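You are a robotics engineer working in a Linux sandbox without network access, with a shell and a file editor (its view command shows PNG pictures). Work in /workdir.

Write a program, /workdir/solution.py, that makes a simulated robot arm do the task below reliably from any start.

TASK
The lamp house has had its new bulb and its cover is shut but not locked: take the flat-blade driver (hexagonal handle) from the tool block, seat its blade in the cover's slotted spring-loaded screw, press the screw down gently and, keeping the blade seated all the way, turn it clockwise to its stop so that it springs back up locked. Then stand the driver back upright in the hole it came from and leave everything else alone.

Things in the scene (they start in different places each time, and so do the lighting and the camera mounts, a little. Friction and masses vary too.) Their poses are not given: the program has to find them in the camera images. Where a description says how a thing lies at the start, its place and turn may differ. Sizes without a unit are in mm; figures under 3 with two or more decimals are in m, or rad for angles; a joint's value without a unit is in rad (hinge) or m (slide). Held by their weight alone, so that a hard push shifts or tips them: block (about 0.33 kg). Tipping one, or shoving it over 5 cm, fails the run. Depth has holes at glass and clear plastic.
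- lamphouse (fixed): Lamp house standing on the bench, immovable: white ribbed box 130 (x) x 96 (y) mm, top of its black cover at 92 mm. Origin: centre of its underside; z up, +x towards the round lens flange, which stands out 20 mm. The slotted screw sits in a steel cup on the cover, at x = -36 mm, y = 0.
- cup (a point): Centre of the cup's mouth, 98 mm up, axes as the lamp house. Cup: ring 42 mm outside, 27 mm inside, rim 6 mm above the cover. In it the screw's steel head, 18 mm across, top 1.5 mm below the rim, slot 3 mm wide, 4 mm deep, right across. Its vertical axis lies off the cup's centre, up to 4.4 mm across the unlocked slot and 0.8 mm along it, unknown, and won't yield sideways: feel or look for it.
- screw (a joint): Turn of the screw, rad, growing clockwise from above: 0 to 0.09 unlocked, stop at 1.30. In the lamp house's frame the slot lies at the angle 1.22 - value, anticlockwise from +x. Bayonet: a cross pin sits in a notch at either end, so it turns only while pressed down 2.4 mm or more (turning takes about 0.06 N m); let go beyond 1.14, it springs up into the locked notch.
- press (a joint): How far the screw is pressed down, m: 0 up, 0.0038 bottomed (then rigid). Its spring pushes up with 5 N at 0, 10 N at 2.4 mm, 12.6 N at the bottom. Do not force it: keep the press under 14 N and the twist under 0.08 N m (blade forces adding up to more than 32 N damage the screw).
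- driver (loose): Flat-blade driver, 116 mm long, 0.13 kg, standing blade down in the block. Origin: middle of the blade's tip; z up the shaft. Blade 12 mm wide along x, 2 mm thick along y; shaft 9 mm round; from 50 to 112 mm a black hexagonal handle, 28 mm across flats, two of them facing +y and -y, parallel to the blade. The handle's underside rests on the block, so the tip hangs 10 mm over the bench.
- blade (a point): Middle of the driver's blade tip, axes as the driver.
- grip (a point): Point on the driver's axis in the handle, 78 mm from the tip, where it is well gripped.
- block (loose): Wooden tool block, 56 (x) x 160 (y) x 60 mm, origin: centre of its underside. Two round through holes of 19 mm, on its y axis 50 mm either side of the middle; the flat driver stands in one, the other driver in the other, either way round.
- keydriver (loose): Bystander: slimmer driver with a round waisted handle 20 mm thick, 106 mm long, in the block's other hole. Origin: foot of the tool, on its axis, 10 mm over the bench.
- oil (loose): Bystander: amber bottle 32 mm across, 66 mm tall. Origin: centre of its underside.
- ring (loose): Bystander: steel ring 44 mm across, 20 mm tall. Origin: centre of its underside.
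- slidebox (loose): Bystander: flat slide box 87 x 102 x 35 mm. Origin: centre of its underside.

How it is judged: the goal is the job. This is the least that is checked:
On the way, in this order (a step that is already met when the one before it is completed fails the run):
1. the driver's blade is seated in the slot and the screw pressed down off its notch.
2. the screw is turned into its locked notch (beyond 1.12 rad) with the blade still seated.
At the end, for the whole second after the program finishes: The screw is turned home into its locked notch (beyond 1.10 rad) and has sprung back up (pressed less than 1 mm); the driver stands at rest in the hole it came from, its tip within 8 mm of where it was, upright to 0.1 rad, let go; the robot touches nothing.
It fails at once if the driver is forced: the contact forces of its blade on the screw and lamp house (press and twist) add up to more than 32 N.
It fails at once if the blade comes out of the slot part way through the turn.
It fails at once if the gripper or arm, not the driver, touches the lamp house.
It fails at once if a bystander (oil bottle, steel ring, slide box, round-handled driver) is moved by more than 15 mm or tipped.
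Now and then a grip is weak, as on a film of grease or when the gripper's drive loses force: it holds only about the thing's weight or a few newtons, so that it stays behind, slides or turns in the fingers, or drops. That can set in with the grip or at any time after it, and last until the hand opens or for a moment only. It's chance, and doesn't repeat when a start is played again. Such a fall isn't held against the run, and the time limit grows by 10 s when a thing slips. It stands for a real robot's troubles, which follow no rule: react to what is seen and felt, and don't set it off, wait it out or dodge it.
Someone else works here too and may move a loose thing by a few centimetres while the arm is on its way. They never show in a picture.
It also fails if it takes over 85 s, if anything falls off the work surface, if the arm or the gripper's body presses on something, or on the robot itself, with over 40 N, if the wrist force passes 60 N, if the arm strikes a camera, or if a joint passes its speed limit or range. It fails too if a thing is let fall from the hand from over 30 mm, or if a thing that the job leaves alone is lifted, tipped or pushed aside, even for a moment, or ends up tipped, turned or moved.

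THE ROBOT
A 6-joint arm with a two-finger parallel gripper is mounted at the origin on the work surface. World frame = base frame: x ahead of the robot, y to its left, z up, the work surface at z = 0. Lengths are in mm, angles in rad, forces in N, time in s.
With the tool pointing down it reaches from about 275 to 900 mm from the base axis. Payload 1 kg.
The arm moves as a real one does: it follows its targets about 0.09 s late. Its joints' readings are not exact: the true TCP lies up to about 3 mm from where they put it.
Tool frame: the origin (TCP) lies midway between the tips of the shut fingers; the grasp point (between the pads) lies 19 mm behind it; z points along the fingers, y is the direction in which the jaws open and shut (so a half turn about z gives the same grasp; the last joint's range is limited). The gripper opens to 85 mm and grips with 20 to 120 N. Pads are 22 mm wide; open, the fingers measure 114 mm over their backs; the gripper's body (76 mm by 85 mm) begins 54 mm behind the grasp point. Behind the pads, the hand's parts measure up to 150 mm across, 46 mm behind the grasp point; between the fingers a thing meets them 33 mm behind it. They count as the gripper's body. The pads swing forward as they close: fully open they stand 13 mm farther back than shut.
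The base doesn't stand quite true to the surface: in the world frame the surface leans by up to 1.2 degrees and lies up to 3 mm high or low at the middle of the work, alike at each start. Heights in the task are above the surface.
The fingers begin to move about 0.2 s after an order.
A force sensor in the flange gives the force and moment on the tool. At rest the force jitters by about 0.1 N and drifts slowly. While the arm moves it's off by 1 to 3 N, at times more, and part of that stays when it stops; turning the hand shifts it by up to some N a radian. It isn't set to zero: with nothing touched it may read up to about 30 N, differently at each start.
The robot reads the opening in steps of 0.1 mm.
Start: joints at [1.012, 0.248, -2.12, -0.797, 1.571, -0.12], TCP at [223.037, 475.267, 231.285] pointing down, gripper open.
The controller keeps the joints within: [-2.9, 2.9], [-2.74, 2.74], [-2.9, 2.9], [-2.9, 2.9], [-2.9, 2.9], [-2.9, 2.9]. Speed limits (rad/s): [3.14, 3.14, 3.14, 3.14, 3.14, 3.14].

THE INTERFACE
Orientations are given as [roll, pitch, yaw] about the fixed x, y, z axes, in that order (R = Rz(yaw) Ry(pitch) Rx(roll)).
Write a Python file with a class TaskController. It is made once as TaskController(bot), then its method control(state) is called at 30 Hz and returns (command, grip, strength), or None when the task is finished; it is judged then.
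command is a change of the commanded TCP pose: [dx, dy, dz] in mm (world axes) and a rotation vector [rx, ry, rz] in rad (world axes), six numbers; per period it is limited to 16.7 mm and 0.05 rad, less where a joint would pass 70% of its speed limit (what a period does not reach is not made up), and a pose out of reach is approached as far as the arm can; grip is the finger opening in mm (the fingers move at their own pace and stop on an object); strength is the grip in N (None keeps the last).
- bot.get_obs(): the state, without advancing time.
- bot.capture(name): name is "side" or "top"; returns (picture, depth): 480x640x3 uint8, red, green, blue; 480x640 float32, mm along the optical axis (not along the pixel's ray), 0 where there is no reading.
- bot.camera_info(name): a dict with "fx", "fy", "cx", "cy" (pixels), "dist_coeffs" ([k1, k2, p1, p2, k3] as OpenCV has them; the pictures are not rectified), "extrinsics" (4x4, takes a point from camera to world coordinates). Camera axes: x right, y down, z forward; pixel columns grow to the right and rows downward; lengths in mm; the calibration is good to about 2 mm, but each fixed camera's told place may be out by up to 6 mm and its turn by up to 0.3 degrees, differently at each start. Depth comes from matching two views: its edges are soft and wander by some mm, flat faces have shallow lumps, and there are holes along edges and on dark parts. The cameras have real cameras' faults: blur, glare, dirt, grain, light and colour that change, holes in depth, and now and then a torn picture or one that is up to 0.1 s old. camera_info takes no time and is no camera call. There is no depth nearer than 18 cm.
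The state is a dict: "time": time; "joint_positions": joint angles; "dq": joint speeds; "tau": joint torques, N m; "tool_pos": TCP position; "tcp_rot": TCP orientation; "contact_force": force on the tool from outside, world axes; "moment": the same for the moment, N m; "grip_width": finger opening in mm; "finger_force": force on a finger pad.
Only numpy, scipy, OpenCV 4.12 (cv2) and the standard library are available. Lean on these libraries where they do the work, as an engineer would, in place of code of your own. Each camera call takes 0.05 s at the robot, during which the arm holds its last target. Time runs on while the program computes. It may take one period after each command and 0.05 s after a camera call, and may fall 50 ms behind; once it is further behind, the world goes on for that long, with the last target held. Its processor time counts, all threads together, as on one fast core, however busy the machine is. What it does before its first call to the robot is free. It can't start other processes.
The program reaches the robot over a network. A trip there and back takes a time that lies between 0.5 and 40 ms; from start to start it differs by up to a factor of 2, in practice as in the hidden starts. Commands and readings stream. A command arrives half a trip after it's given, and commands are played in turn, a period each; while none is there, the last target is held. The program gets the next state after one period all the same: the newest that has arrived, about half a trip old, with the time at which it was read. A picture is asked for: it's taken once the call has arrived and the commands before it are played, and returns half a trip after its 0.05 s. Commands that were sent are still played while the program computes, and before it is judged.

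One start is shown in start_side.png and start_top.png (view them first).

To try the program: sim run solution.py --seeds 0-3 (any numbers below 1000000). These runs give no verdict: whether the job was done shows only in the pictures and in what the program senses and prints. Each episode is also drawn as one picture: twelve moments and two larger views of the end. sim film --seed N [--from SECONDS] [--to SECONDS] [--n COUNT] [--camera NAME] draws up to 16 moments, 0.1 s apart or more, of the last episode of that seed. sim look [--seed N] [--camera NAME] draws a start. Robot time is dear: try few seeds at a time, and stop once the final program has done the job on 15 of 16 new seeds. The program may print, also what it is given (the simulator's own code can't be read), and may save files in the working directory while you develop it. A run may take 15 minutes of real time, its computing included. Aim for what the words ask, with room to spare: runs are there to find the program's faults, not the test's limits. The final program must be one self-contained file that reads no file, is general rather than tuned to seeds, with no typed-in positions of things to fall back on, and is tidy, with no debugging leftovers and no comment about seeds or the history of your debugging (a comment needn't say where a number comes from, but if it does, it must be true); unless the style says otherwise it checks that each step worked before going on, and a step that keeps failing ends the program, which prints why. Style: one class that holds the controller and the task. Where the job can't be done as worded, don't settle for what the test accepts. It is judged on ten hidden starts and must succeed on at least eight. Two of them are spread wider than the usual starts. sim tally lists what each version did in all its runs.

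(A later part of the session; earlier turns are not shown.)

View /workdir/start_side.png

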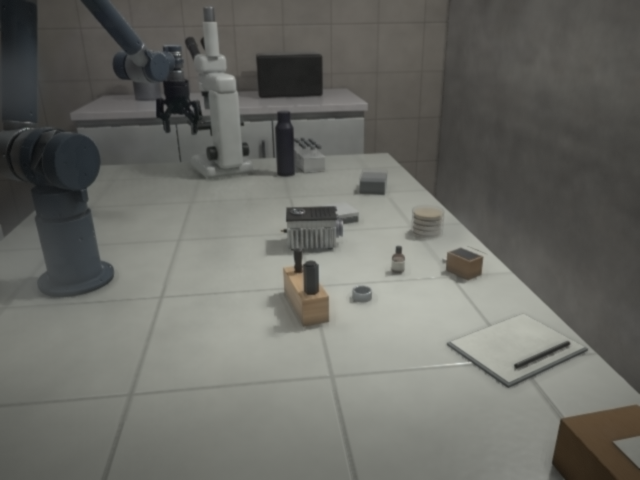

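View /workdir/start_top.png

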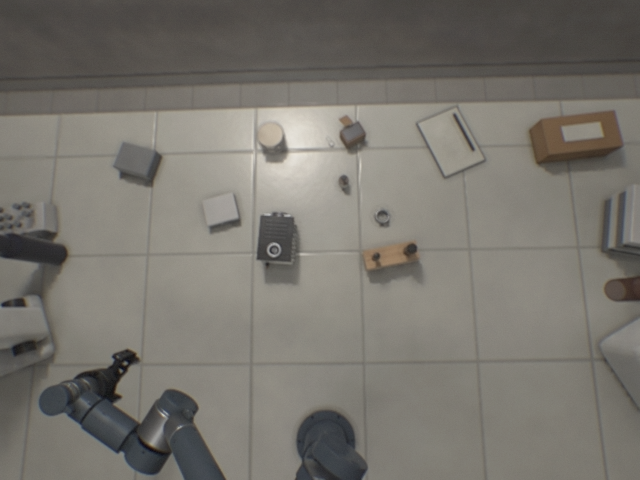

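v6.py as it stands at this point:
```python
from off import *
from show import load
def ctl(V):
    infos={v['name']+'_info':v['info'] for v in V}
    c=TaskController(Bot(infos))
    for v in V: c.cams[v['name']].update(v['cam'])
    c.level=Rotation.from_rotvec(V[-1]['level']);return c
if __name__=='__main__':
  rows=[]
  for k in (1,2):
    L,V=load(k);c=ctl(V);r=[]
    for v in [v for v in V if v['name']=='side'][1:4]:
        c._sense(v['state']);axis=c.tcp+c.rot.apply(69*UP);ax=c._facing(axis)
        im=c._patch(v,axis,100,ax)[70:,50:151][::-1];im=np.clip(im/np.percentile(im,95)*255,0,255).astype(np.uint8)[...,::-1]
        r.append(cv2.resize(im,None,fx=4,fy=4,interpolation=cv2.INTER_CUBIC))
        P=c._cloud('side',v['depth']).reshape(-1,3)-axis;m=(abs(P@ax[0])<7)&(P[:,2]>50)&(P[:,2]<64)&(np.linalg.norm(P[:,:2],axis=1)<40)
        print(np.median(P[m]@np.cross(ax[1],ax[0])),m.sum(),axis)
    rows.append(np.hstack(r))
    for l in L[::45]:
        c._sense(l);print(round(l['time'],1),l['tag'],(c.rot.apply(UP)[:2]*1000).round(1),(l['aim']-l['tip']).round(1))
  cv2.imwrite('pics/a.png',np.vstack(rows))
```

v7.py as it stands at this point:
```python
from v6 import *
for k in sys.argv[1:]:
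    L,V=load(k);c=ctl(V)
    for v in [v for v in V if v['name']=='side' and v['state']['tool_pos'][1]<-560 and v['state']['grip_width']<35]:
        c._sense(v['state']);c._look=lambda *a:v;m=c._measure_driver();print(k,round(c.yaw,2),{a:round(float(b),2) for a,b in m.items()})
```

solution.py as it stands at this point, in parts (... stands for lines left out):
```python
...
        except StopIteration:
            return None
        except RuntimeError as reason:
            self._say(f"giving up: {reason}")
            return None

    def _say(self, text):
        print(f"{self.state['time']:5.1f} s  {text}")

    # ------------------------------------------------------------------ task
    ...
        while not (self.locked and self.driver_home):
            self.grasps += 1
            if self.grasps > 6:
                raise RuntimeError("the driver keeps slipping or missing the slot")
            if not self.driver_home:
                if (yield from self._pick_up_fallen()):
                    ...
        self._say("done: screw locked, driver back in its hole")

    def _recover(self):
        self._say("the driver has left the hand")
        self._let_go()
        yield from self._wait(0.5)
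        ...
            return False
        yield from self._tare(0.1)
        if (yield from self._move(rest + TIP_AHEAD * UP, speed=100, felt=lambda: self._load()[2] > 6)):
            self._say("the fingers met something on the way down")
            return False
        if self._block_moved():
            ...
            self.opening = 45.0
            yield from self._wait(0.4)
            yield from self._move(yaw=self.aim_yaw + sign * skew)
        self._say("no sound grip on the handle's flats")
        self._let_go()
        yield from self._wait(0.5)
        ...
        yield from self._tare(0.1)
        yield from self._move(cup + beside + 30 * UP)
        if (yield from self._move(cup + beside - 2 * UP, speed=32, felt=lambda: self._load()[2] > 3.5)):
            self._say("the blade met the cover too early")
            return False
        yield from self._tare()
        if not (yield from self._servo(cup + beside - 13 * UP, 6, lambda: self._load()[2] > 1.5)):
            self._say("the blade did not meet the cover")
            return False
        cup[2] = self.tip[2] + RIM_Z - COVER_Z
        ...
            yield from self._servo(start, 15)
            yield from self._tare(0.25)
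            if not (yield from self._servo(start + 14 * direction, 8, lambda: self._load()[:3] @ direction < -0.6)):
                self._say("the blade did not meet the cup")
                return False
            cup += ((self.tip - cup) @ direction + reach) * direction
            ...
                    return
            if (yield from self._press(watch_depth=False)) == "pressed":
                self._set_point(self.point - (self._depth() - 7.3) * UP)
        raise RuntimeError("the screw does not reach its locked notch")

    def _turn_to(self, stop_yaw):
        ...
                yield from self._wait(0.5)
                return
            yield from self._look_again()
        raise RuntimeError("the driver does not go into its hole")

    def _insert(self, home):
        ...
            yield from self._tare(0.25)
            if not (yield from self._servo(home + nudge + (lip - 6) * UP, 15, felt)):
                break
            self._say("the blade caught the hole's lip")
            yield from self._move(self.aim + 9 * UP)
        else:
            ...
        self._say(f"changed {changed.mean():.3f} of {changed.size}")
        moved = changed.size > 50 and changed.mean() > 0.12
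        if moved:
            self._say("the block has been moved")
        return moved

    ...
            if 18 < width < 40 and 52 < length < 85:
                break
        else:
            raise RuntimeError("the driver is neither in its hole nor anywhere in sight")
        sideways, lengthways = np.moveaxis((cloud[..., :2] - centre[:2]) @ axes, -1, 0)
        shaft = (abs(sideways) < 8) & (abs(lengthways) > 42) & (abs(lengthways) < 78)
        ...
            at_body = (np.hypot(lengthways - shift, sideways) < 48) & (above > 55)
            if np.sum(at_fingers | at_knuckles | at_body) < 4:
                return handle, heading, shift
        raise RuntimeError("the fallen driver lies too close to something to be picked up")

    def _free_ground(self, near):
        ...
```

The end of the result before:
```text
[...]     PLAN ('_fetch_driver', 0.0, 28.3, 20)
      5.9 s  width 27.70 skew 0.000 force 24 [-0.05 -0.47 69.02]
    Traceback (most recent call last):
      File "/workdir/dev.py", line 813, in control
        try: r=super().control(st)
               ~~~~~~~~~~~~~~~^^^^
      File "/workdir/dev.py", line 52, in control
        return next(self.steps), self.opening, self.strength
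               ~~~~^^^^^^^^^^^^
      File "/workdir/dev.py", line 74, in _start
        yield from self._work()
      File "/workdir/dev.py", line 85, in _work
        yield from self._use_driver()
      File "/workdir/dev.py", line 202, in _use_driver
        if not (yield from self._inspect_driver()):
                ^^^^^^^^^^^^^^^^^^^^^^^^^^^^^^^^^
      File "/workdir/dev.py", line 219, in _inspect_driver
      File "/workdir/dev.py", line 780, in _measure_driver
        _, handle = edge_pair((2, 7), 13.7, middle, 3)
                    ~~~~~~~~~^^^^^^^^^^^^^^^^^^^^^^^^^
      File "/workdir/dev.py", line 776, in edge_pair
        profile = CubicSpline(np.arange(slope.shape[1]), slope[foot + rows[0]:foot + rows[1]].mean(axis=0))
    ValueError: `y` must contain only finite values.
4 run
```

```bash
cd /workdir; cp solution.py v2.py; cat > solution.py <<'E'
"""Lock the lamp house's bayonet screw with the flat driver and stand the driver back in its block.

The top camera finds the things, the side camera shows how the driver sits in the hand, and the cup,
the slot and the screw's stop are found by feel. Steps are generators that yield one command a period.
All work is done in the bench frame: the world frame turned so that z is normal to the bench.
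Lengths are in mm, angles in rad, forces in N and twists in N m.
"""
from collections import deque

import cv2
import numpy as np
from scipy import ndimage, optimize
from scipy.interpolate import CubicSpline
from scipy.spatial import KDTree
from scipy.spatial.transform import Rotation

DT = 1 / 30
UP = np.array([0.0, 0.0, 1.0])
LAST_LOOK_BY = 80.0                     # s; later than this there is no time for a final look

# The robot
CAP_HEIGHT, CAP_RADIUS = 267.5, 24.7    # the wrist's round end cap, on the tool axis behind the TCP
SENSOR_TO_TIP = 0.25                    # m from the force sensor to the held blade's tip
LAG_STEPS = 4                           # commands given but not yet seen in the readings
WRIST_SAG = 0.75                        # outward creep of the loaded tip per mm of downward command
OPEN, GRIP_LIGHT, GRIP_FIRM = 58.0, 20.0, 80.0
HOVER_Z, CARRY_Z = 150.0, 150.0         # safe heights of the empty hand and of the held blade

# The block and the driver
BLOCK_SIZE, BLOCK_Z, HOLE_SPACING, HOLE_RADIUS = (160, 56), 60.0, 100.0, 9.5
TIP_REST_Z, HANDLE_TOP_Z = 10.0, 122.0
HANDLE_FLATS, HANDLE_FOOT, HANDLE_MIDDLE = 28.0, 50.0, 82.0
SQUARE_WIDTH = 27.7                     # opening read with a light grip square on the flats
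TIP_AHEAD = 69.0                        # from the TCP to the blade's tip when the driver is held

# The lamp house and its screw
COVER_SIZE, COVER_Z, RIM_Z, HEAD_Z = (130, 96), 92.0, 98.0, 96.5
CUP_X, CUP_OUTER, CUP_INNER, HEAD_RADIUS = -36.0, 21.0, 13.5, 9.0
SLOT_DEPTH, SLOT_UNLOCKED, SLOT_AT_STOP = 4.0, 1.175, -0.08
SPRING_PRELOAD, SPRING_RATE, STROKE = 5.0, 2.0, 3.8
PRESS = 11.8                            # off the notch, yet not bottomed
WIND_UP = 0.13                          # lead of the hand over the screw: play in the slot and flex
STOP_RISE, JAM_TWIST = 0.017, 0.085


class TaskController:
    def __init__(self, bot):
        self.bot = bot
        self.cams = {name: self._camera(name) for name in ("top", "side")}
        self.level = Rotation.identity()    # bench frame to world frame
        self.point = np.zeros(3)            # the steered point, in tool axes: the TCP or the blade's tip
        self.lean = 0.0                     # commanded tilt of the hand about the jaws' axis
        self.opening, self.strength = 85.0, GRIP_LIGHT
        self.sent = deque([np.zeros(3)] * LAG_STEPS, maxlen=LAG_STEPS)
        self.wrenches, self.heights = deque(maxlen=30), deque(maxlen=30)
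        self.zero, self.yaw_bias, self.free_air = np.zeros(4), np.zeros((2, 4)), []
        self.hole = self.block_offset = None
        self.holding = self.locked = self.regripped = False
        self.rounds = 0
        self.steps = self._start()

    def control(self, state):
        self._sense(state)
        if self.holding and state["grip_width"] < 20:
            self.steps = self._recover()
        try:
            return next(self.steps), self.opening, self.strength
        except StopIteration:
            return None
        except RuntimeError as reason:
            self._say(f"giving up: {reason}")
            return None

    def _say(self, text):
        print(f"{self.state['time']:5.1f} s  {text}")

    # ------------------------------------------------------------------ the task

    def _start(self):
        top, side = self._look("top", 6), self._look("side", 2)
        normals = [self._level_camera(view) for view in (top, side)]
        self.level = Rotation.align_vectors([np.mean(normals, axis=0)], [UP])[0]
        self._sense(self.state)
        self._adopt_pose()
        self.first_heights = self._cloud(top)[..., 2]
        self._find_lamp(top)
        self._find_block(top, side)
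        if not self.driver_home:
            raise RuntimeError("the driver is not in the block")
        yield from self._work()

    def _work(self):
        """Carry on from whatever the last look showed until the screw is locked and the driver home."""
        while not (self.locked and self.driver_home):
            self.rounds += 1
            if self.rounds > 6:
                raise RuntimeError("the driver keeps slipping or missing the slot")
            if self.driver_home:
                if (yield from self._fetch_driver()):
                    yield from self._use_driver()
            else:
                yield from self._pick_up_fallen()
            if self.holding:
                yield from self._return_driver()
                if self.locked and self.state["time"] > LAST_LOOK_BY:
                    yield from self._rise(HOVER_Z)
                    break
            yield from self._look_again()
        self._say("done: the screw is locked and the driver is back in its hole")

    def _recover(self):
        self._say("the driver has left the hand")
        self._let_go()
        yield from self._wait(0.4)
        yield from self._look_again()
        yield from self._work()

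    def _look_again(self):
        """Swing the arm out of the cameras' way and find the block afresh."""
        yield from self._rise(HOVER_Z + 15)
        aside = 520 * self._unit(1.05 if self._bearing(self.aim) > 0.15 else -1.05) + 200 * UP
        yield from self._move(aside, self._easy_yaw(aside), lean=0.0)
        self._find_block(self._look("top", 4), self._look("side", 2))

    # ------------------------------------------------------------------ handling the driver

    def _fetch_driver(self):
        """Grip the standing driver square on two flats and lift it out. True if that was done."""
        self.opening = OPEN
        yaw = self._nearest(self.flats, np.pi / 3, self._bearing(self.driver) - 0.6)
        yield from self._move(np.r_[self.driver, HOVER_Z], yaw)
        yield from self._wait(0.4)
        self.block_offset = self._camera_offset()
        yield from self._wait(0.1)
        self._adopt_pose()
        rest = np.r_[self.driver, TIP_REST_Z] - self.block_offset
        yield from self._move(rest + 128 * UP, yaw)
        if self._block_moved():
            return False
        yield from self._tare(0.1)
        if (yield from self._move(rest + TIP_AHEAD * UP, speed=100, felt=self._pushed(6))):
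            self._say("the fingers met something on the way down")
            return False
        if self._block_moved():
            return False
        for way in (1, -1, 1, -1, 1):
            yield from self._close(GRIP_LIGHT)
            if self.state["grip_width"] < HANDLE_FLATS - 3:
                break
            skew = self._skew(SQUARE_WIDTH)
            if skew < 0.025:
                self.strength = GRIP_FIRM
                yield from self._wait(0.3)
                if self.state["finger_force"] > GRIP_FIRM / 2:
                    self._take_hold([0, 0, self.tip[2] - rest[2]])
                    yield from self._rise(CARRY_Z)
                    return True
            self.opening = 45.0
            yield from self._wait(0.4)
            yield from self._move(yaw=self.aim_yaw + way * skew)
        self._say("no sound grip on the handle's flats")
        self._let_go()
        yield from self._wait(0.5)
        return False

    def _inspect_driver(self):
        """Show the driver to the side camera along each pair of flats, to learn which way the blade
        faces and where its tip is. True if it sits well enough in the hand to be used."""
        self.regripped = False
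        spot = self._showing_spot()
        facing = self._bearing(self.cams["side"]["pos"] - spot)
        shots = []
        for k in range(3):
            yield from self._move(spot, facing + k * np.pi / 3)
            yield from self._wait(0.17)
            shots.append(self._measure_driver())
            if shots[-1] is None:
                self._say("the driver cannot be made out in the hand")
                return False
        edge_on, blade, handle, bare, sine = np.transpose(shots)
        self.blade_yaw = -np.argmax(edge_on) * np.pi / 3
        tip_x, handle_x = np.polyfit(sine, np.c_[blade, handle], 1)[0]
        ahead = HANDLE_FOOT + bare[0]
        self._set_point([tip_x, 0, ahead if abs(ahead - self.point[2]) > 3 else self.point[2]])
        if ahead > TIP_AHEAD + 6 or abs(tip_x - handle_x) > 0.07 * HANDLE_FOOT or self._grip_failing():
            self._say("the driver has shifted in the fingers")
            return False
        return True

    def _return_driver(self):
        for _ in range(3):
            home = np.r_[self.hole, TIP_REST_Z] - self.block_offset
            yield from self._move(np.r_[home[:2], CARRY_Z], self._easy_yaw(home))
            if not self._block_moved() and (yield from self._insert(home)):
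                self._let_go()
                yield from self._wait(0.5)
                return
            lean = self.lean
            yield from self._look_again()
            yield from self._move(lean=lean)
        raise RuntimeError("the driver does not go into its hole")

    def _insert(self, home):
        """Feel the blade past the hole's lip and lower the handle onto the block. True if it went in."""
        lip = (BLOCK_Z - TIP_REST_Z) * UP
        yield from self._tare(0.1)
        for goal in (home, *(home + 4 * self._unit(np.arange(6) * np.pi / 3))):
            yield from self._move(goal + lip + 7 * UP, speed=130, felt=self._pushed(7))
            yield from self._tare(0.25)
            if not (yield from self._servo(goal + lip - 7 * UP, 16, self._pushed(3))):
                break
            self._say("the blade caught the hole's lip")
            yield from self._move(self.aim + 9 * UP)
        else:
            return False
        if not (yield from self._move(goal + 4 * UP, speed=60, felt=self._pushed(5))):
            yield from self._tare(0.2)
            yield from self._servo(goal - 10 * UP, 8, self._pushed(1.5))
        return True

    def _pick_up_fallen(self):
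        """Lay the fallen driver on free ground and take it again with the hand leaning one way,
        so that leaning the hand the other way holds the driver upright."""
        handle, heading, shift = self._find_fallen()
        spot = self._free_ground(handle)
        self._say("picking the driver up from where it lies")
        yaw = self._nearest(heading, np.pi, self._bearing(handle))
        tip_side = np.sign(np.cos(heading - yaw))
        grasp = handle + shift * self._unit(heading) - self.block_offset - 7 * UP
        self.opening = 50.0
        yield from self._move(np.r_[grasp[:2], HOVER_Z], yaw)
        yield from self._move(grasp + 35 * UP, speed=200)
        yield from self._tare(0.1)
        blocked = yield from self._move(grasp, speed=60, felt=self._pushed(5))
        if blocked or not (yield from self._grip_lying()):
            return
        self._take_hold([0, 0, 0])
        yield from self._rise(CARRY_Z)

        yaw = self._nearest(self._bearing(spot) + np.pi / 2, np.pi, self._easy_yaw(spot))
        to_tip = tip_side * self._unit(yaw)
        yield from self._move(spot + shift * to_tip + CARRY_Z * UP, yaw)
        yield from self._wait(0.2)
        ground = spot - self._camera_offset()[2] * UP
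        yield from self._move(ground + shift * to_tip + 17 * UP, speed=250)
        yield from self._tare(0.1)
        yield from self._move(self.aim - 11 * UP, speed=25, felt=self._pushed(3))
        self._let_go()
        yield from self._wait(0.3)

        yield from self._move(ground + 16 * UP, lean=-tip_side * np.pi / 4)
        yield from self._servo(ground + 10.5 * UP, 25)
        if not (yield from self._grip_lying()):
            return
        tip = np.r_[self.tcp[:2], ground[2] + HANDLE_FLATS / 2] + HANDLE_MIDDLE * to_tip
        self._take_hold(self.rot.inv().apply(tip - self.tcp))
        yield from self._rise(CARRY_Z)
        yield from self._move(lean=tip_side * np.pi / 4)

    def _grip_lying(self):
        yield from self._close(GRIP_FIRM / 2)
        if self.state["grip_width"] > HANDLE_FLATS - 3:
            return True
        self._say("the fingers missed the handle")
        self.opening = 40.0
        return False

    def _regrip(self):
        """Renew the grip while the driver stands on the screw, caged by the fingers."""
        self._say("the driver slips in the fingers: gripping it afresh")
        yield from self._ease_off()
        anchor, skew = self.tip, self._skew(self.held_width + 0.9)
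        yield from self._hold(anchor, 0.7)
        self.opening = self.state["grip_width"] + 4
        yield from self._hold(anchor, 0.25)
        if skew > 0.02:
            yield from self._hold(anchor, 0.3, skew / 0.3)
        self.opening = 0.0
        yield from self._hold(anchor, 0.5)
        self.regripped = True

    def _take_hold(self, tip):
        self.holding, self.held_width = True, self.state["grip_width"]
        self._set_point(tip)

    def _let_go(self):
        self.holding, self.opening = False, OPEN
        self._set_point([0, 0, 0])

    def _skew(self, square_width):
        """How far the hexagon is turned off its flats, judged by the extra opening it needs."""
        ratio = 1 + (self.state["grip_width"] - square_width) / HANDLE_FLATS
        return max(0.0, np.pi / 6 - np.arccos(min(1, ratio * np.cos(np.pi / 6))))

    def _grip_failing(self):
        return self._skew(self.held_width) > 0.05 or self.state["finger_force"] < GRIP_FIRM / 4

    # ------------------------------------------------------------------ locking the screw

    def _use_driver(self):
        for _ in range(2):
            if not (yield from self._inspect_driver()):
                return
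            if (yield from self._feel_cup()) and (yield from self._seat_blade()):
                self.locked = yield from self._turn_screw()
            yield from self._rise(CARRY_Z)
            if self.locked:
                self._say("the screw has sprung up into its locked notch")
                break
        if self.regripped:
            yield from self._inspect_driver()

    def _feel_cup(self):
        """Touch the cover and two sides of the cup to place the screw's head. True if all were felt."""
        slot = self.lamp_yaw + SLOT_UNLOCKED
        self.along, self.across = self._unit(slot), self._unit(slot + np.pi / 2)
        self.slot_yaw = self._nearest(slot - self.blade_yaw, np.pi, self._bearing(self.cup) + 0.5)
        beside = -(CUP_OUTER + 7) * self.across
        yield from self._move(np.r_[(self.cup - self.block_offset + beside)[:2], CARRY_Z], self.slot_yaw)
        self._fit_yaw_bias()
        yield from self._wait(0.25)
        cup = self.cup - self._camera_offset()
        yield from self._tare(0.1)
        yield from self._move(cup + beside + 28 * UP)
        if (yield from self._move(cup + beside - 2 * UP, speed=32, felt=self._pushed(3.5))):
            self._say("the blade met the cover too early")
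            return False
        yield from self._tare(0.35)
        if not (yield from self._servo(cup + beside - 13 * UP, 6, self._pushed(1.5))):
            self._say("the blade did not meet the cover")
            return False
        cup[2] = self.tip[2] + RIM_Z - COVER_Z

        for heading, reach in ((self.across, CUP_OUTER + 1), (-self.along, CUP_OUTER + 6)):
            start = cup - (reach + 6) * heading - 3 * UP
            if heading is not self.across:
                yield from self._move(start + beside)
                yield from self._move(start)
            yield from self._servo(start, 15)
            yield from self._tare(0.25)
            if not (yield from self._servo(start + 14 * heading, 8, self._pushed(0.6, -heading))):
                self._say("the blade did not meet the cup")
                return False
            cup += ((self.tip - cup) @ heading + reach) * heading
        self.head = cup + (HEAD_Z - RIM_Z) * UP + self.screw_across * self.across
        yield from self._move(self.aim + 4 * self.along + 9 * UP)
        return True

    def _seat_blade(self):
        """Get the blade into the slot and the screw off its notch. True if both were felt."""
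        for twist, reach in ((0.0, 2.0), (0.05, 3.5), (-0.05, 3.5)):
            start = self.head - reach * self.across
            yield from self._move(start + 5 * UP, self.slot_yaw + twist)
            yield from self._servo(start + 1.5 * UP, 10)
            yield from self._tare(0.25)
            outcome = yield from self._slide_in(reach + 1.5)
            if outcome == "slipped":
                yield from self._regrip()
                return False
            if outcome == "in":
                yield from self._centre_blade()
                outcome = yield from self._press()
                if outcome == "slipped":
                    yield from self._regrip()
                    outcome = yield from self._press_again()
            if outcome == "pressed" and self._depth() > SLOT_DEPTH + 2.2:
                self._say("the blade is seated and the screw pressed")
                return True
            self._say("the blade missed the slot")
            yield from self._ease_off()
            yield from self._servo(np.r_[self.tip[:2], self.head[2] + 4], 15)
        return False

    def _slide_in(self, limit):
        """Land lightly on the head and glide across it until the blade drops."""
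        for _ in self._periods(6):
            load, offset = self._load(), self.tip - self.head
            if self._creeping():
                return "slipped"
            if self._depth() > 2.4 + self._spring_travel(load[2]):
                return "in"
            if offset @ self.across > limit:
                break
            drag = load[:3] @ self.across
            glide = 3.0 if load[2] > 3.5 and drag > -5 else 2 * drag * (abs(drag) > 2)
            yield from self._nudge(np.clip(glide, -6, 6) * self.across
                                   + np.clip(-2.5 * offset @ self.along, -4, 4) * self.along
                                   + np.clip(1.5 * (load[2] - SPRING_PRELOAD - 0.8), -5, 3) * UP)
        return "missed"

    def _centre_blade(self):
        """Take out the strain left by the glide and bring the blade to the middle of the slot."""
        against_wall = self._load()[:3] @ self.across < -0.3
        found = (self.tip - self.head) @ self.across - 0.7 * against_wall
        shift = self.head + found * self.across - (SLOT_DEPTH - 0.4) * UP - self.aim
        for _ in self._periods(0.2):
            yield from self._nudge(shift / 0.2)
        yield from self._wait(0.17)
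        calm = 0
        for _ in self._periods(1.6):
            load = self._load()
            centred = abs((self.tip - self.head) @ self.along) < 0.8 and np.hypot(*load[:2]) < 2
            calm = calm + 1 if centred else 0
            if calm > 3 or self._creeping():
                return
            yield from self._nudge((load[:3] @ self.across) * self.across)

    def _press(self, depth_known=True):
        anchor = self.tip
        for _ in self._periods(5):
            if self._creeping() or (depth_known and self._too_deep()):
                return "slipped" if self._load(4)[2] > 1 else "missed"
            if self._load(3)[2] > PRESS - 1:
                return "pressed"
            yield from self._comply(PRESS, anchor=anchor)
        return "missed"

    def _press_again(self):
        """Press with the driver at an unknown height in the hand, and learn that height from the spring."""
        outcome = yield from self._press(depth_known=False)
        if outcome == "pressed":
            self._set_point(self.point + (SLOT_DEPTH + self._spring_travel(PRESS) - self._depth()) * UP)
        return outcome

    def _turn_screw(self):
        """Turn to the stop and let the screw up. True if it rose into the locked notch, False if the
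        blade was not in the slot after all. The blade is never lifted while the screw is part way."""
        stop_yaw = self.slot_yaw - SLOT_UNLOCKED + SLOT_AT_STOP - WIND_UP
        for _ in range(4):
            outcome = yield from self._turn_to(stop_yaw)
            if outcome == "slipped":
                yield from self._regrip()
            else:
                pressed, far_enough = self._depth(), self.yaw < stop_yaw + 0.2
                for _ in self._periods(0.27):
                    yield from self._comply(PRESS, 0.35)
                yield from self._ease_off()
                if outcome == "idle" or (far_enough and pressed - self._depth() > 2.2):
                    if outcome == "idle" or self._grip_failing():
                        yield from self._regrip()
                    yield from self._servo(self.tip + 5 * UP, 20)
                    return outcome != "idle"
                self._say("the screw has not sprung up: pressing again")
            yield from self._press_again()
        raise RuntimeError("the screw does not reach its locked notch")

    def _turn_to(self, stop_yaw):
        """Turn clockwise under a steady press, slowly near the stop, until the twist rises."""
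        rate, twists = 0.0, []
        while self.aim_yaw > stop_yaw - 0.12:
            to_go = self.aim_yaw - stop_yaw - 0.05
            rate = min(rate + 0.6 * DT, 0.4, 0.045 + 2.5 * max(0, to_go))
            twists.append(self._load(1)[3])
            if self._too_deep() or self._grip_failing():
                return "slipped"
            if self._load(4)[3] > JAM_TWIST:
                return "resists"
            if to_go < 0.03 and len(twists) > 25:
                running = max(0.015, np.median(twists[-70:-8]))
                if np.mean(twists[-5:]) > running + STOP_RISE:
                    return "resists"
            yield from self._comply(PRESS, -rate)
        return "idle" if len(twists) > 90 and np.median(twists) < 0.018 else "overrun"

    def _ease_off(self):
        anchor = self.tip
        for _ in self._periods(4):
            if self._load(3)[2] < SPRING_PRELOAD / 2:
                return
            yield from self._comply(0, anchor=anchor)

    def _comply(self, press, turn=0.0, anchor=None):
        """One period of force control: hold the press and give way sideways, drawn to an anchor if given."""
        load = self._load()
        velocity = np.clip(2 * (load[:3] - press * UP), -6, 6)
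        if load[2] > 2:
            velocity += WRIST_SAG * velocity[2] * self._unit(self._bearing(self.tip))
        if anchor is not None:
            velocity[:2] += 2 * (anchor - self.tip)[:2]
        yield from self._nudge(velocity, turn)

    def _depth(self):
        return self.head[2] - self.tip[2]

    @staticmethod
    def _spring_travel(force):
        return np.clip((force - SPRING_PRELOAD) / SPRING_RATE, 0, STROKE)

    def _creeping(self):
        """The hand keeps sinking under a force too small to move the screw: the driver is sliding."""
        press = np.array(self.wrenches)[-10:, 2] - self.zero[2]
        sunk = self.heights[-10] - self.heights[-1]
        return press.min() > 1.2 and press.max() < SPRING_PRELOAD - 0.5 and sunk > 1.0

    def _too_deep(self):
        return self._depth() > SLOT_DEPTH + self._spring_travel(self._load(4)[2]) + 2.0

    # ------------------------------------------------------------------ sensing

    def _sense(self, state):
        self.state = state
        to_bench = self.level.inv()
        self.rot = to_bench * Rotation.from_euler("xyz", state["tcp_rot"])
        self.tcp = to_bench.apply(state["tool_pos"])
        self.tip = self.tcp + self.rot.apply(self.point)
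        joints = state["joint_positions"]
        self.yaw = self._nearest(self._bearing(self.rot.apply([1, 0, 0])), 2 * np.pi, joints[0] - joints[5])
        self.heights.append(self.tcp[2])

        # Side forces at the tip are read from the moments, which are far quieter than the forces.
        force, moment = to_bench.apply([state["contact_force"], state["moment"]])
        wrench = np.array([-moment[1] / SENSOR_TO_TIP, moment[0] / SENSOR_TO_TIP, force[2], moment[2]])
        heading = self._unit(self.yaw)[:2]
        if self.holding and self.lean == 0 and self.tip[2] > CARRY_Z - 10:
            self.free_air.append([1, *heading, *wrench])
        self.wrenches.append(wrench - heading @ self.yaw_bias)

    def _fit_yaw_bias(self):
        """The sensor's zero varies as a sine of the hand's yaw: fit it to the readings from free air."""
        terms, readings = np.hsplit(np.array(self.free_air), [3])
        for k, noise in enumerate((0.06, 0.06, 0.8, 0.01)):
            swing = optimize.least_squares(lambda c: terms @ c - readings[:, k], np.zeros(3), lambda c: terms,
                                           loss="soft_l1", f_scale=noise).x[1:]
            self.yaw_bias[:, k] = swing if np.linalg.norm(swing) > 1.2 * noise else 0

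    def _load(self, count=2):
        """Force (x, y, z) and twist on the tip, averaged over the last periods."""
        return np.mean(list(self.wrenches)[-count:], axis=0) - self.zero

    def _tare(self, seconds):
        yield from self._wait(seconds)
        self.zero = self.zero + self._load(6)

    def _pushed(self, force, direction=UP):
        return lambda: self._load()[:3] @ direction > force

    # ------------------------------------------------------------------ motion

    def _adopt_pose(self):
        """Take the resting arm's measured pose as the commanded one."""
        self.aim, self.aim_yaw = self.tip.copy(), self.yaw
        self.target = (self.tcp.copy(), self.rot)

    def _set_point(self, point):
        self.point = np.array(point, float)
        self.aim = self.target[0] + self.target[1].apply(self.point)
        self.tip = self.tcp + self.rot.apply(self.point)

    def _step(self, aim, yaw):
        rot = Rotation.from_euler("xyz", [np.pi, self.lean, yaw])
        tcp = aim - rot.apply(self.point)
        shift, turn = tcp - self.target[0], (rot * self.target[1].inv()).as_rotvec()
        self.sent.append(aim - self.aim)
        self.aim, self.aim_yaw, self.target = aim, yaw, (tcp, rot)
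        yield self.level.apply([shift, turn]).ravel()

    def _nudge(self, velocity, turn=0.0):
        yield from self._step(self.aim + velocity * DT, self.aim_yaw + turn * DT)

    def _wait(self, seconds):
        for _ in self._periods(seconds):
            yield from self._step(self.aim, self.aim_yaw)

    def _move(self, goal=None, yaw=None, lean=None, speed=450.0, felt=None):
        """Smooth straight move. Stops short and returns True as soon as felt() holds."""
        start, start_yaw, start_lean = self.aim, self.aim_yaw, self.lean
        shift = np.zeros(3) if goal is None else goal - start
        turn = 0.0 if yaw is None else yaw - start_yaw
        tilt = 0.0 if lean is None else lean - start_lean
        cruise = max(np.linalg.norm(shift) / speed, np.hypot(turn, 1.3 * tilt) / 1.35)
        progress = np.cumsum(np.convolve(np.ones(int(cruise / DT) + 1), np.hanning(15)[1:-1]))
        for share in progress / progress[-1]:
            if felt and felt():
                yield from self._step(self.aim - np.sum(self.sent, axis=0).clip(-9, 9), self.aim_yaw)
                return True
            self.lean = start_lean + share * tilt
            yield from self._step(start + share * shift, start_yaw + share * turn)
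        return False

    def _rise(self, height):
        yield from self._move(np.r_[self.aim[:2], max(self.aim[2], height)], speed=200)

    def _servo(self, goal, speed, felt=None):
        """Slow move closed on the measured position, as the joints stick. True if ended by felt()."""
        for _ in self._periods(np.linalg.norm(goal - self.tip) / speed + 2):
            if felt and felt():
                return True
            if np.linalg.norm(goal - self.tip) < 1.0:
                break
            yield from self._nudge(self._pull(goal, speed))
        return False

    def _hold(self, anchor, seconds, turn=0.0):
        for _ in self._periods(seconds):
            yield from self._nudge(self._pull(anchor, 10), turn)

    def _pull(self, goal, speed):
        velocity = 4 * (goal - self.tip - np.sum(self.sent, axis=0))
        return velocity * speed / max(speed, np.linalg.norm(velocity))

    def _easy_yaw(self, goal):
        """The yaw at which the goal is reached without turning the last joint."""
        return self.aim_yaw + self._bearing(goal) - self._bearing(self.aim)

    def _close(self, strength):
        self.opening, self.strength = 0.0, strength
        widths = []
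        for _ in self._periods(1.5):
            yield from self._wait(DT)
            widths.append(self.state["grip_width"])
            if len(widths) > 10 and abs(widths[-1] - widths[-4]) < 0.05:
                return

    # ------------------------------------------------------------------ cameras

    def _camera(self, name):
        info = self.bot.camera_info(name)
        matrix = np.array([[info["fx"], 0, info["cx"]], [0, info["fy"], info["cy"]], [0, 0, 1]])
        dist, pose = np.asarray(info["dist_coeffs"]), np.asarray(info["extrinsics"])
        pixels = np.mgrid[:480, :640][::-1].reshape(2, -1).T.astype(np.float32)
        rays = cv2.undistortPoints(pixels[:, None], matrix, dist).reshape(480, 640, 2)
        return {"matrix": matrix, "dist": dist, "rot": pose[:3, :3], "pos": pose[:3, 3],
                "rays": np.dstack([rays, np.ones((480, 640), np.float32)])}

    def _look(self, name, count=3):
        """Several pictures of a still scene, and their mean depth (NaN where there is none)."""
        pictures, depths = map(np.array, zip(*(self.bot.capture(name) for _ in range(count))))
        readings = (depths > 0).sum(axis=0)
        depth = depths.sum(axis=0) / np.where(readings > 0, readings, np.nan)
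        return {"name": name, "pictures": pictures, "depth": depth.astype(np.float32)}

    def _cloud(self, view):
        cam = self.cams[view["name"]]
        return cv2.transform(cam["rays"] * view["depth"][..., None], np.c_[cam["rot"], cam["pos"]])

    def _level_camera(self, view):
        """Correct the camera's pose so that it sees the bench at z = 0. Returns the bench's normal."""
        points = self._cloud(view)[::3, ::3].reshape(-1, 3)
        in_reach = (points[:, 0] > 150) & (np.hypot(points[:, 0], points[:, 1]) < 900)
        points = points[in_reach & (abs(points[:, 2]) < 30)]
        terms, keep = np.c_[points[:, :2], np.ones(len(points))], slice(None)
        for tolerance in (12, 6, 4, 4):
            plane = np.linalg.lstsq(terms[keep], points[keep, 2], rcond=None)[0]
            keep = abs(terms @ plane - points[:, 2]) < tolerance
        normal = np.r_[-plane[:2], 1] / np.linalg.norm(np.r_[plane[:2], 1])
        upright = Rotation.align_vectors([UP], [normal])[0].as_matrix()
        cam = self.cams[view["name"]]
        cam["rot"], cam["pos"] = upright @ cam["rot"], upright @ (cam["pos"] - plane[2] * UP)
        return normal

    def _camera_offset(self):
        """Where the top camera sees the wrist's cap, less where the arm's readings put it."""
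        view = self._look("top")
        cap = self.tcp - self.rot.apply(CAP_HEIGHT * UP)
        cloud = self._cloud(view)
        near = cloud[np.linalg.norm(cloud - cap, axis=2) < 22]
        if len(near) < 50:
            raise RuntimeError("the top camera does not see the wrist")
        seen = np.r_[cap[:2], np.median(near[:, 2])]
        edge, circle = self._edge_meter(self._patch(view, seen, 45).mean(axis=2)), self._circle(72)
        shift, _ = self._best_shift(lambda at: abs(edge(at + CAP_RADIUS * circle, circle)), 15)
        return seen + np.r_[shift, 0] - cap

    def _patch(self, view, centre, half, axes=((1, 0, 0), (0, 1, 0)), layer=None):
        """The view (or a layer of its size) resampled at 1 mm a pixel on a plane about the centre."""
        cam = self.cams[view["name"]]
        corner = centre - half * np.sum(axes, axis=0)
        homography = cam["rot"].T @ np.column_stack([*axes, corner - cam["pos"]])
        maps = cv2.initUndistortRectifyMap(cam["matrix"], cam["dist"], None, np.linalg.inv(homography),
                                           (2 * half + 1,) * 2, cv2.CV_32FC1)
        if layer is not None:
            return cv2.remap(layer, *maps, cv2.INTER_LINEAR)
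        frames = [cv2.remap(picture.astype(np.float32), *maps, cv2.INTER_CUBIC) for picture in view["pictures"]]
        return np.median(frames, axis=0)

    @staticmethod
    def _edge_meter(patch):
        """A function giving the brightening along normals at points of the patch, with glints toned down."""
        slopes = [ndimage.gaussian_filter(patch, 0.8, order=order) for order in ((0, 1), (1, 0))]

        def brightening(points, normals):
            where = np.moveaxis(points[..., ::-1] + len(patch) // 2, -1, 0)
            slope = sum(ndimage.map_coordinates(slopes[k], where, order=1) * normals[..., k] for k in (0, 1))
            return slope / np.sqrt(abs(slope) + 1)
        return brightening

    @staticmethod
    def _best_shift(score, reach):
        """The shift within reach at which an outline's mean score peaks, and that score."""
        best = np.zeros(2)
        for steps, size in ((reach, 1.0), (5, 0.2)):
            shifts = best + size * np.mgrid[-steps:steps + 1, -steps:steps + 1].reshape(2, -1).T
            values = score(shifts[:, None]).mean(axis=-1)
            best = shifts[np.argmax(values)]
        return best, values.max()

    # ------------------------------------------------------------------ finding the things

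    def _find_box(self, view, top, size, name):
        """Centre, direction of the long side and points of the box with this height and size."""
        cloud = self._cloud(view)
        labels, _ = ndimage.label((cloud[..., 2] > 45) & (cloud[..., 2] < 140))
        found = []
        for index, window in enumerate(ndimage.find_objects(labels), 1):
            points = cloud[window][labels[window] == index]
            face = points[abs(points[:, 2] - top) < 6]
            if len(face) < max(200, 0.5 * len(points)):
                continue
            centre, sides, angle = cv2.minAreaRect(face[:, :2].copy())
            misfit = np.abs(np.sort(sides)[::-1] - size).max()
            if misfit < 25 and np.hypot(*centre) < 950:
                found.append((misfit, np.array(centre), np.radians(angle + 90 * (sides[0] < sides[1])), points))
        if not found:
            raise RuntimeError(f"the {name} is not in sight")
        return min(found, key=lambda box: box[0])[1:]

    def _find_lamp(self, view):
        centre, axis, _ = self._find_box(view, COVER_Z, COVER_SIZE, "lamp house")
        circle, fits = self._circle(48), []
        for yaw in (axis, axis + np.pi):
            guess = np.r_[centre, RIM_Z] + CUP_X * self._unit(yaw)
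            edge = self._edge_meter(self._patch(view, guess, 40).mean(axis=2))
            shift, score = self._best_shift(
                lambda at: edge(at + CUP_INNER * circle, circle) / 2 - edge(at + CUP_OUTER * circle, circle), 12)
            fits.append((score, guess + np.r_[shift, 0], yaw))
        _, self.cup, yaw = max(fits, key=lambda fit: fit[0])
        self.lamp_yaw = self._fit_cover(view, yaw)
        self.screw_across = self._fit_screw(view)

    def _fit_cover(self, view, yaw):
        """Refine the lamp house's yaw on the dark cover's two long edges and the one behind the cup."""
        edge = self._edge_meter(self._patch(view, self.cup + (COVER_Z - RIM_Z) * UP, 125).mean(axis=2))
        slack = np.arange(-4, 4.1, 0.25)[:, None, None]
        back, side = COVER_SIZE[0] / 2 + CUP_X, COVER_SIZE[1] / 2
        long = np.linspace(5 - back, COVER_SIZE[0] - back - 9, 50)[:, None]
        short = np.linspace(5 - side, side - 5, 36)[:, None]

        def score(angle):
            x, y = self._unit(np.array([angle, angle + np.pi / 2]))[:, :2]
            return sum(edge(line + (distance + slack) * normal, normal).sum(axis=-1).max()
                       for line, distance, normal in ((long * x, side, y), (long * x, side, -y), (short * y, back, -x)))
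        return max(yaw + np.arange(-0.15, 0.15, 0.004), key=score)

    def _fit_screw(self, view):
        """The screw's offset across the slot, from the deep, dark crescent between its head and the cup."""
        relief = self._patch(view, self.cup, 22, layer=np.nan_to_num(self._cloud(view)[..., 2], nan=COVER_Z))
        shade = self._patch(view, self.cup + (HEAD_Z - RIM_Z) * UP, 22).mean(axis=2)
        grid = np.dstack(np.mgrid[-22:23, -22:23][::-1])
        radius = np.linalg.norm(grid, axis=2)
        across = self._unit(self.lamp_yaw + SLOT_UNLOCKED + np.pi / 2)[:2]

        def score(offset):
            off_head = np.linalg.norm(grid - offset * across, axis=2) - HEAD_RADIUS
            gap = np.clip(CUP_INNER - radius + 0.5, 0, 1) * np.clip(off_head + 0.5, 0, 1)
            gap = ndimage.gaussian_filter(gap, 2.5).astype(np.float32)
            deep = -cv2.matchTemplate(relief, gap[5:-5, 5:-5], cv2.TM_CCOEFF_NORMED).min()
            dark = -np.corrcoef(shade[radius < 12], gap[radius < 12])[0, 1]
            return deep + 0.3 * dark
        return max(np.arange(-4.4, 4.5, 0.2), key=score)

    def _find_block(self, top, side):
        """Find the flat driver's hole, and the driver if it stands there; note how the block looks."""
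        centre, axis, points = self._find_box(top, BLOCK_Z, BLOCK_SIZE, "tool block")
        axes = self._unit(np.array([axis, axis + np.pi / 2]))[:, :2]
        holes = centre + np.outer([1, -1], HOLE_SPACING / 2 * axes[0])
        handles = points[points[:, 2] > 95, :2]
        bulk = [np.sum(np.linalg.norm(handles - hole, axis=1) < 22) for hole in holes]
        self.driver_home = min(bulk) > 8
        if self.driver_home:
            self.driver, self.flats = self._fit_handle(top, holes[np.argmax(bulk)])
            seen = self.driver
        else:
            seen = self._fit_hole(top, holes[np.argmin(bulk)])
        if self.hole is None or np.linalg.norm(seen - self.hole) > 7:
            self.hole = seen

        cloud = self._cloud(side)
        within = (abs((cloud[..., :2] - centre) @ axes.T) < np.divide(BLOCK_SIZE, 2) + 15).all(axis=2)
        body = within & (cloud[..., 2] > 12) & (cloud[..., 2] < BLOCK_Z + 6)
        self.top_view, self.side_view = top, side
        self.block_pixels = ndimage.binary_erosion(body, iterations=2)

    def _fit_handle(self, view, guess):
        """Centre of the handle's dark top and the direction of one of its flats."""
        edge = self._edge_meter(self._patch(view, np.r_[guess, HANDLE_TOP_Z], 35)[..., 0])
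        spread, fits = np.tile(np.linspace(-7, 7, 7), 6)[:, None], []
        for flats in np.arange(0, np.pi / 3, np.pi / 120):
            normals = np.repeat(self._unit(flats + (np.arange(6) + 0.5) * np.pi / 3)[:, :2], 7, axis=0)
            outline = HANDLE_FLATS / 2 * normals + spread * normals[:, ::-1] * [1, -1]
            fits.append((*self._best_shift(lambda at: edge(at + outline, normals), 8), flats))
        shift, _, flats = max(fits, key=lambda fit: fit[1])
        return guess + shift, flats

    def _fit_hole(self, view, guess):
        edge, circle = self._edge_meter(self._patch(view, np.r_[guess, BLOCK_Z], 25)[..., 0]), self._circle(36)
        return guess + self._best_shift(lambda at: edge(at + HOLE_RADIUS * circle, circle), 5)[0]

    def _block_moved(self):
        """Check the block with the side camera, which still sees it when the hand is over it."""
        view = self._look("side", 1)
        visible = self.block_pixels & (self._cloud(view)[..., 2] < BLOCK_Z + 10)
        changed = abs(view["depth"] - self.side_view["depth"])[visible] > 12
        moved = changed.size > 50 and changed.mean() > 0.12
        if moved:
            self._say("the block has been moved")
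        return moved

    def _find_fallen(self):
        """The lying handle's middle, the heading of the blade, and how far along it the hand has room."""
        cloud = self._cloud(self.top_view)
        rise = np.nan_to_num(cloud[..., 2] - self.first_heights)
        labels, count = ndimage.label(ndimage.binary_opening((rise > 19) & (rise < 50) & (cloud[..., 2] < 140)))
        for index in 1 + np.flatnonzero(np.bincount(labels.ravel(), minlength=count + 1)[1:] > 80):
            points = cloud[labels == index]
            variances, axes = np.linalg.eigh(np.cov(points[:, :2].T))
            width, length = np.sqrt(12 * variances)
            if 16 < width < 40 and 50 < length < 85:
                break
        else:
            raise RuntimeError("the driver is neither in its hole nor anywhere in sight")
        handle = np.r_[points[:, :2].mean(axis=0), np.percentile(points[:, 2], 70) - HANDLE_FLATS / 2]
        if not 300 < np.hypot(*handle[:2]) < 880:
            raise RuntimeError("the fallen driver lies out of reach")
        sideways, lengthways = np.moveaxis((cloud[..., :2] - handle[:2]) @ axes, -1, 0)
        ends = (abs(sideways) < 8) & (abs(abs(lengthways) - 60) < 18)
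        way = np.sign(np.clip(rise, 0, 20)[ends] @ np.sign(lengthways[ends]))
        above = cloud[..., 2] - handle[2]
        for shift in (0, 8, 16, 24):
            ahead = way * lengthways - shift
            at_fingers = (abs(ahead) < 15) & (abs(abs(sideways) - 33) < 9) & (above > -3)
            at_knuckles = (abs(ahead) < 27) & (abs(sideways) < 78) & (above > 40)
            at_body = (np.hypot(ahead, sideways) < 48) & (above > 55)
            if np.sum(at_fingers | at_knuckles | at_body) < 4:
                return handle, self._bearing(way * axes[:, 1]), shift
        raise RuntimeError("the fallen driver lies too close to something to be picked up")

    def _free_ground(self, near):
        cloud = self._cloud(self.top_view)[::2, ::2]
        things = cloud[(abs(cloud[..., 2]) > 10) & (cloud[..., 2] < 140)][:, :2]
        spots = np.concatenate([reach * self._unit(np.linspace(-0.9, 0.7, 33)) for reach in (430, 480, 530, 580)])
        room = KDTree(things).query(spots[:, :2])[0]
        return spots[np.argmax(10 * np.minimum(room, 130) - np.linalg.norm(spots - near, axis=1))]

    def _showing_spot(self):
        """A place halfway to the side camera where the driver is seen against the bare bench."""
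        clutter = (~(abs(self._cloud(self.side_view)[..., 2]) < 12)).astype(np.float32)
        spots = [np.array([x, self.cams["side"]["pos"][1] / 2, CARRY_Z]) for x in range(250, 576, 25)]

        def cost(spot):
            behind = self._patch(self.side_view, spot + 30 * UP, 45, self._facing(spot), clutter)
            return 1e4 * behind.mean() + np.linalg.norm(spot - self.aim)
        return min(spots, key=cost)

    def _facing(self, point):
        """Right and up axes of the upright plane through a point that faces the side camera."""
        return self._unit(self._bearing(point - self.cams["side"]["pos"]) - np.pi / 2), UP

    def _measure_driver(self):
        """From one side view: how edge-on the blade is, the sideways places of blade and handle, the bare
        length of handle below the pads, and the share of tool x that lies sideways. None if not seen."""
        view = self._look("side")
        centre = self.tcp + self.rot.apply(TIP_AHEAD * UP)
        axes = self._facing(centre)
        image = self._patch(view, centre, 100, axes).mean(axis=2)[:, 50:151]
        image /= np.median(image[60:130])
        black = np.percentile(image[150:], 10)
        solid = ndimage.binary_opening(image < black + 0.33 * (1 - black), np.ones((5, 22)))
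        labels, count = ndimage.label(solid)
        if count == 0:
            return None
        rows, columns = np.nonzero(labels == 1 + np.argmax(np.bincount(labels.ravel())[1:]))
        foot = rows.min()
        middle = columns[rows < foot + 4].mean()
        if not (45 < foot < 170 and 22 < middle < 78):
            return None
        beside = image[foot:, round(middle) + np.array([-18, -17, 17, 18])].mean(axis=1)
        bare = np.argmax(beside < 0.75 * beside[:5].mean()) - 1
        slope = ndimage.gaussian_filter(image, 0.7, order=(0, 1))

        def edge_pair(low, high, half_width, near, reach):
            profile = CubicSpline(np.arange(slope.shape[1]), slope[foot + low:foot + high].mean(axis=0))
            at = near + np.arange(-reach, reach, 0.05)
            strength = abs(profile(at + half_width)) + abs(profile(at - half_width))
            return strength.max(), at[np.argmax(strength)]
        _, handle = edge_pair(2, 7, 13.7, middle, 3)
        contrast, shaft = edge_pair(-28, -16, 4.5, handle, 6)
        if contrast < 0.03:
            return None
        wide, thin = (edge_pair(-40, -35, half, shaft + (shaft - handle) / 2, 1.5) for half in (5.5, 1.3))
        return thin[0] - wide[0], max(wide, thin)[1], handle, bare, self.rot.apply([1, 0, 0]) @ axes[0]

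    # ------------------------------------------------------------------ small helpers

    @staticmethod
    def _periods(seconds):
        return range(round(seconds / DT))

    @staticmethod
    def _unit(angle):
        return np.stack([np.cos(angle), np.sin(angle), np.zeros_like(angle)], axis=-1)

    def _circle(self, count):
        return self._unit(np.linspace(0, 2 * np.pi, count, endpoint=False))[:, :2]

    @staticmethod
    def _bearing(vector):
        return np.arctan2(vector[1], vector[0])

    @staticmethod
    def _nearest(angle, period, to):
        """The angle, give or take whole periods, that lies nearest to another."""
        return angle + period * np.round((to - angle) / period)
E
cat > v7.py <<'E'
from v6 import *
for k in sys.argv[1:]:
    L,V=load(k);c=ctl(V)
    for v in [v for v in V if v['name']=='side' and len(v['pictures'])>1 and v['state']['tool_pos'][1]<-560 and v['state']['grip_width']<35]:
        c._sense(v['state']);c._look=lambda *a:v;m=c._measure_driver();print(k,round(c.yaw,2),m and np.array(m))
    T=[v for v in V if v['name']=='top'];S=[v for v in V if v['name']=='side']
    c._find_lamp(T[0]);c._find_block(T[0],S[0]);print('  lamp',c.cup,round(c.lamp_yaw,3),round(c.screw_across,1),c.hole,c.flats)
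    for t in T[2:]:
        h=c.hole;c.hole=None
        try: c._find_block(t,S[0]);print('   ',c.driver_home,c.hole-h)
        except RuntimeError as e: print(e)
        c.hole=h
E
python3 v7.py 4 5 6 7 8 9
```

```text
4 -1.65 [-0.27 50.5  50.88 20.   -0.  ]
4 -0.6 None
4 0.45 None
4 -1.65 [-0.25 51.   50.9  18.   -0.01]
4 -0.6 None
4 0.45 None
  lamp [576.31 169.75  98.  ] 6.063 -3.2 [ 626.72 -262.86] 0.916297857297023
    False [-0.94  0.11]
    True [ 1.55 -0.45]
5 -1.82 [ 0.04 48.87 48.95 17.   -0.  ]
5 -0.77 [-0.13 40.55 43.5  11.    0.87]
5 0.27 [-0.29 50.   50.08 16.    0.87]
5 -1.82 [ 0.04 49.57 49.25 18.   -0.01]
5 -0.77 None
5 0.27 None
  lamp [612.68 185.39  98.  ] 6.265 -4.4 [ 578.86 -217.45] 0.0
    False [0.42 0.09]
    True [1.   0.62]
6 -1.8 [-0.18 49.37 49.37 17.   -0.  ]
6 -0.75 None
6 0.3 [ 0.1  49.72 49.75 18.    0.87]
6 -1.76 [-0.23 50.05 49.75 16.   -0.01]
6 -0.71 None
6 0.34 [ 0.12 50.53 48.93 16.    0.87]
  lamp [536.72 137.56  98.  ] 0.077 -0.4 [583.18 -24.81] 0.36651914291880916
    False [ 0.73 -0.05]
    True [ 3.23 -2.03]
7 -1.43 None
  lamp [545.81 209.02  98.  ] 6.209 0.4 [ 415.24 -244.72] 0.5235987755982988
8 -1.8 [-0.17 50.72 50.9  18.   -0.  ]
8 -0.76 None
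8 0.29 None
  lamp [519.22 196.82  98.  ] 0.488 -1.2 [ 531.33 -113.74] 0.916297857297023
    False [-2.79 -0.82]
    True [-0.56 -1.67]
9 -1.43 [-0.38 48.99 48.76 21.   -0.  ]
9 -0.38 [-0.44 51.51 51.11 16.    0.87]
9 0.66 None
  lamp [578.63 121.56  98.  ] 0.47 -4.4 [ 417.96 -198.89] 0.0
    False [-0.05 -0.38]
    True [-0.26  1.52]
```

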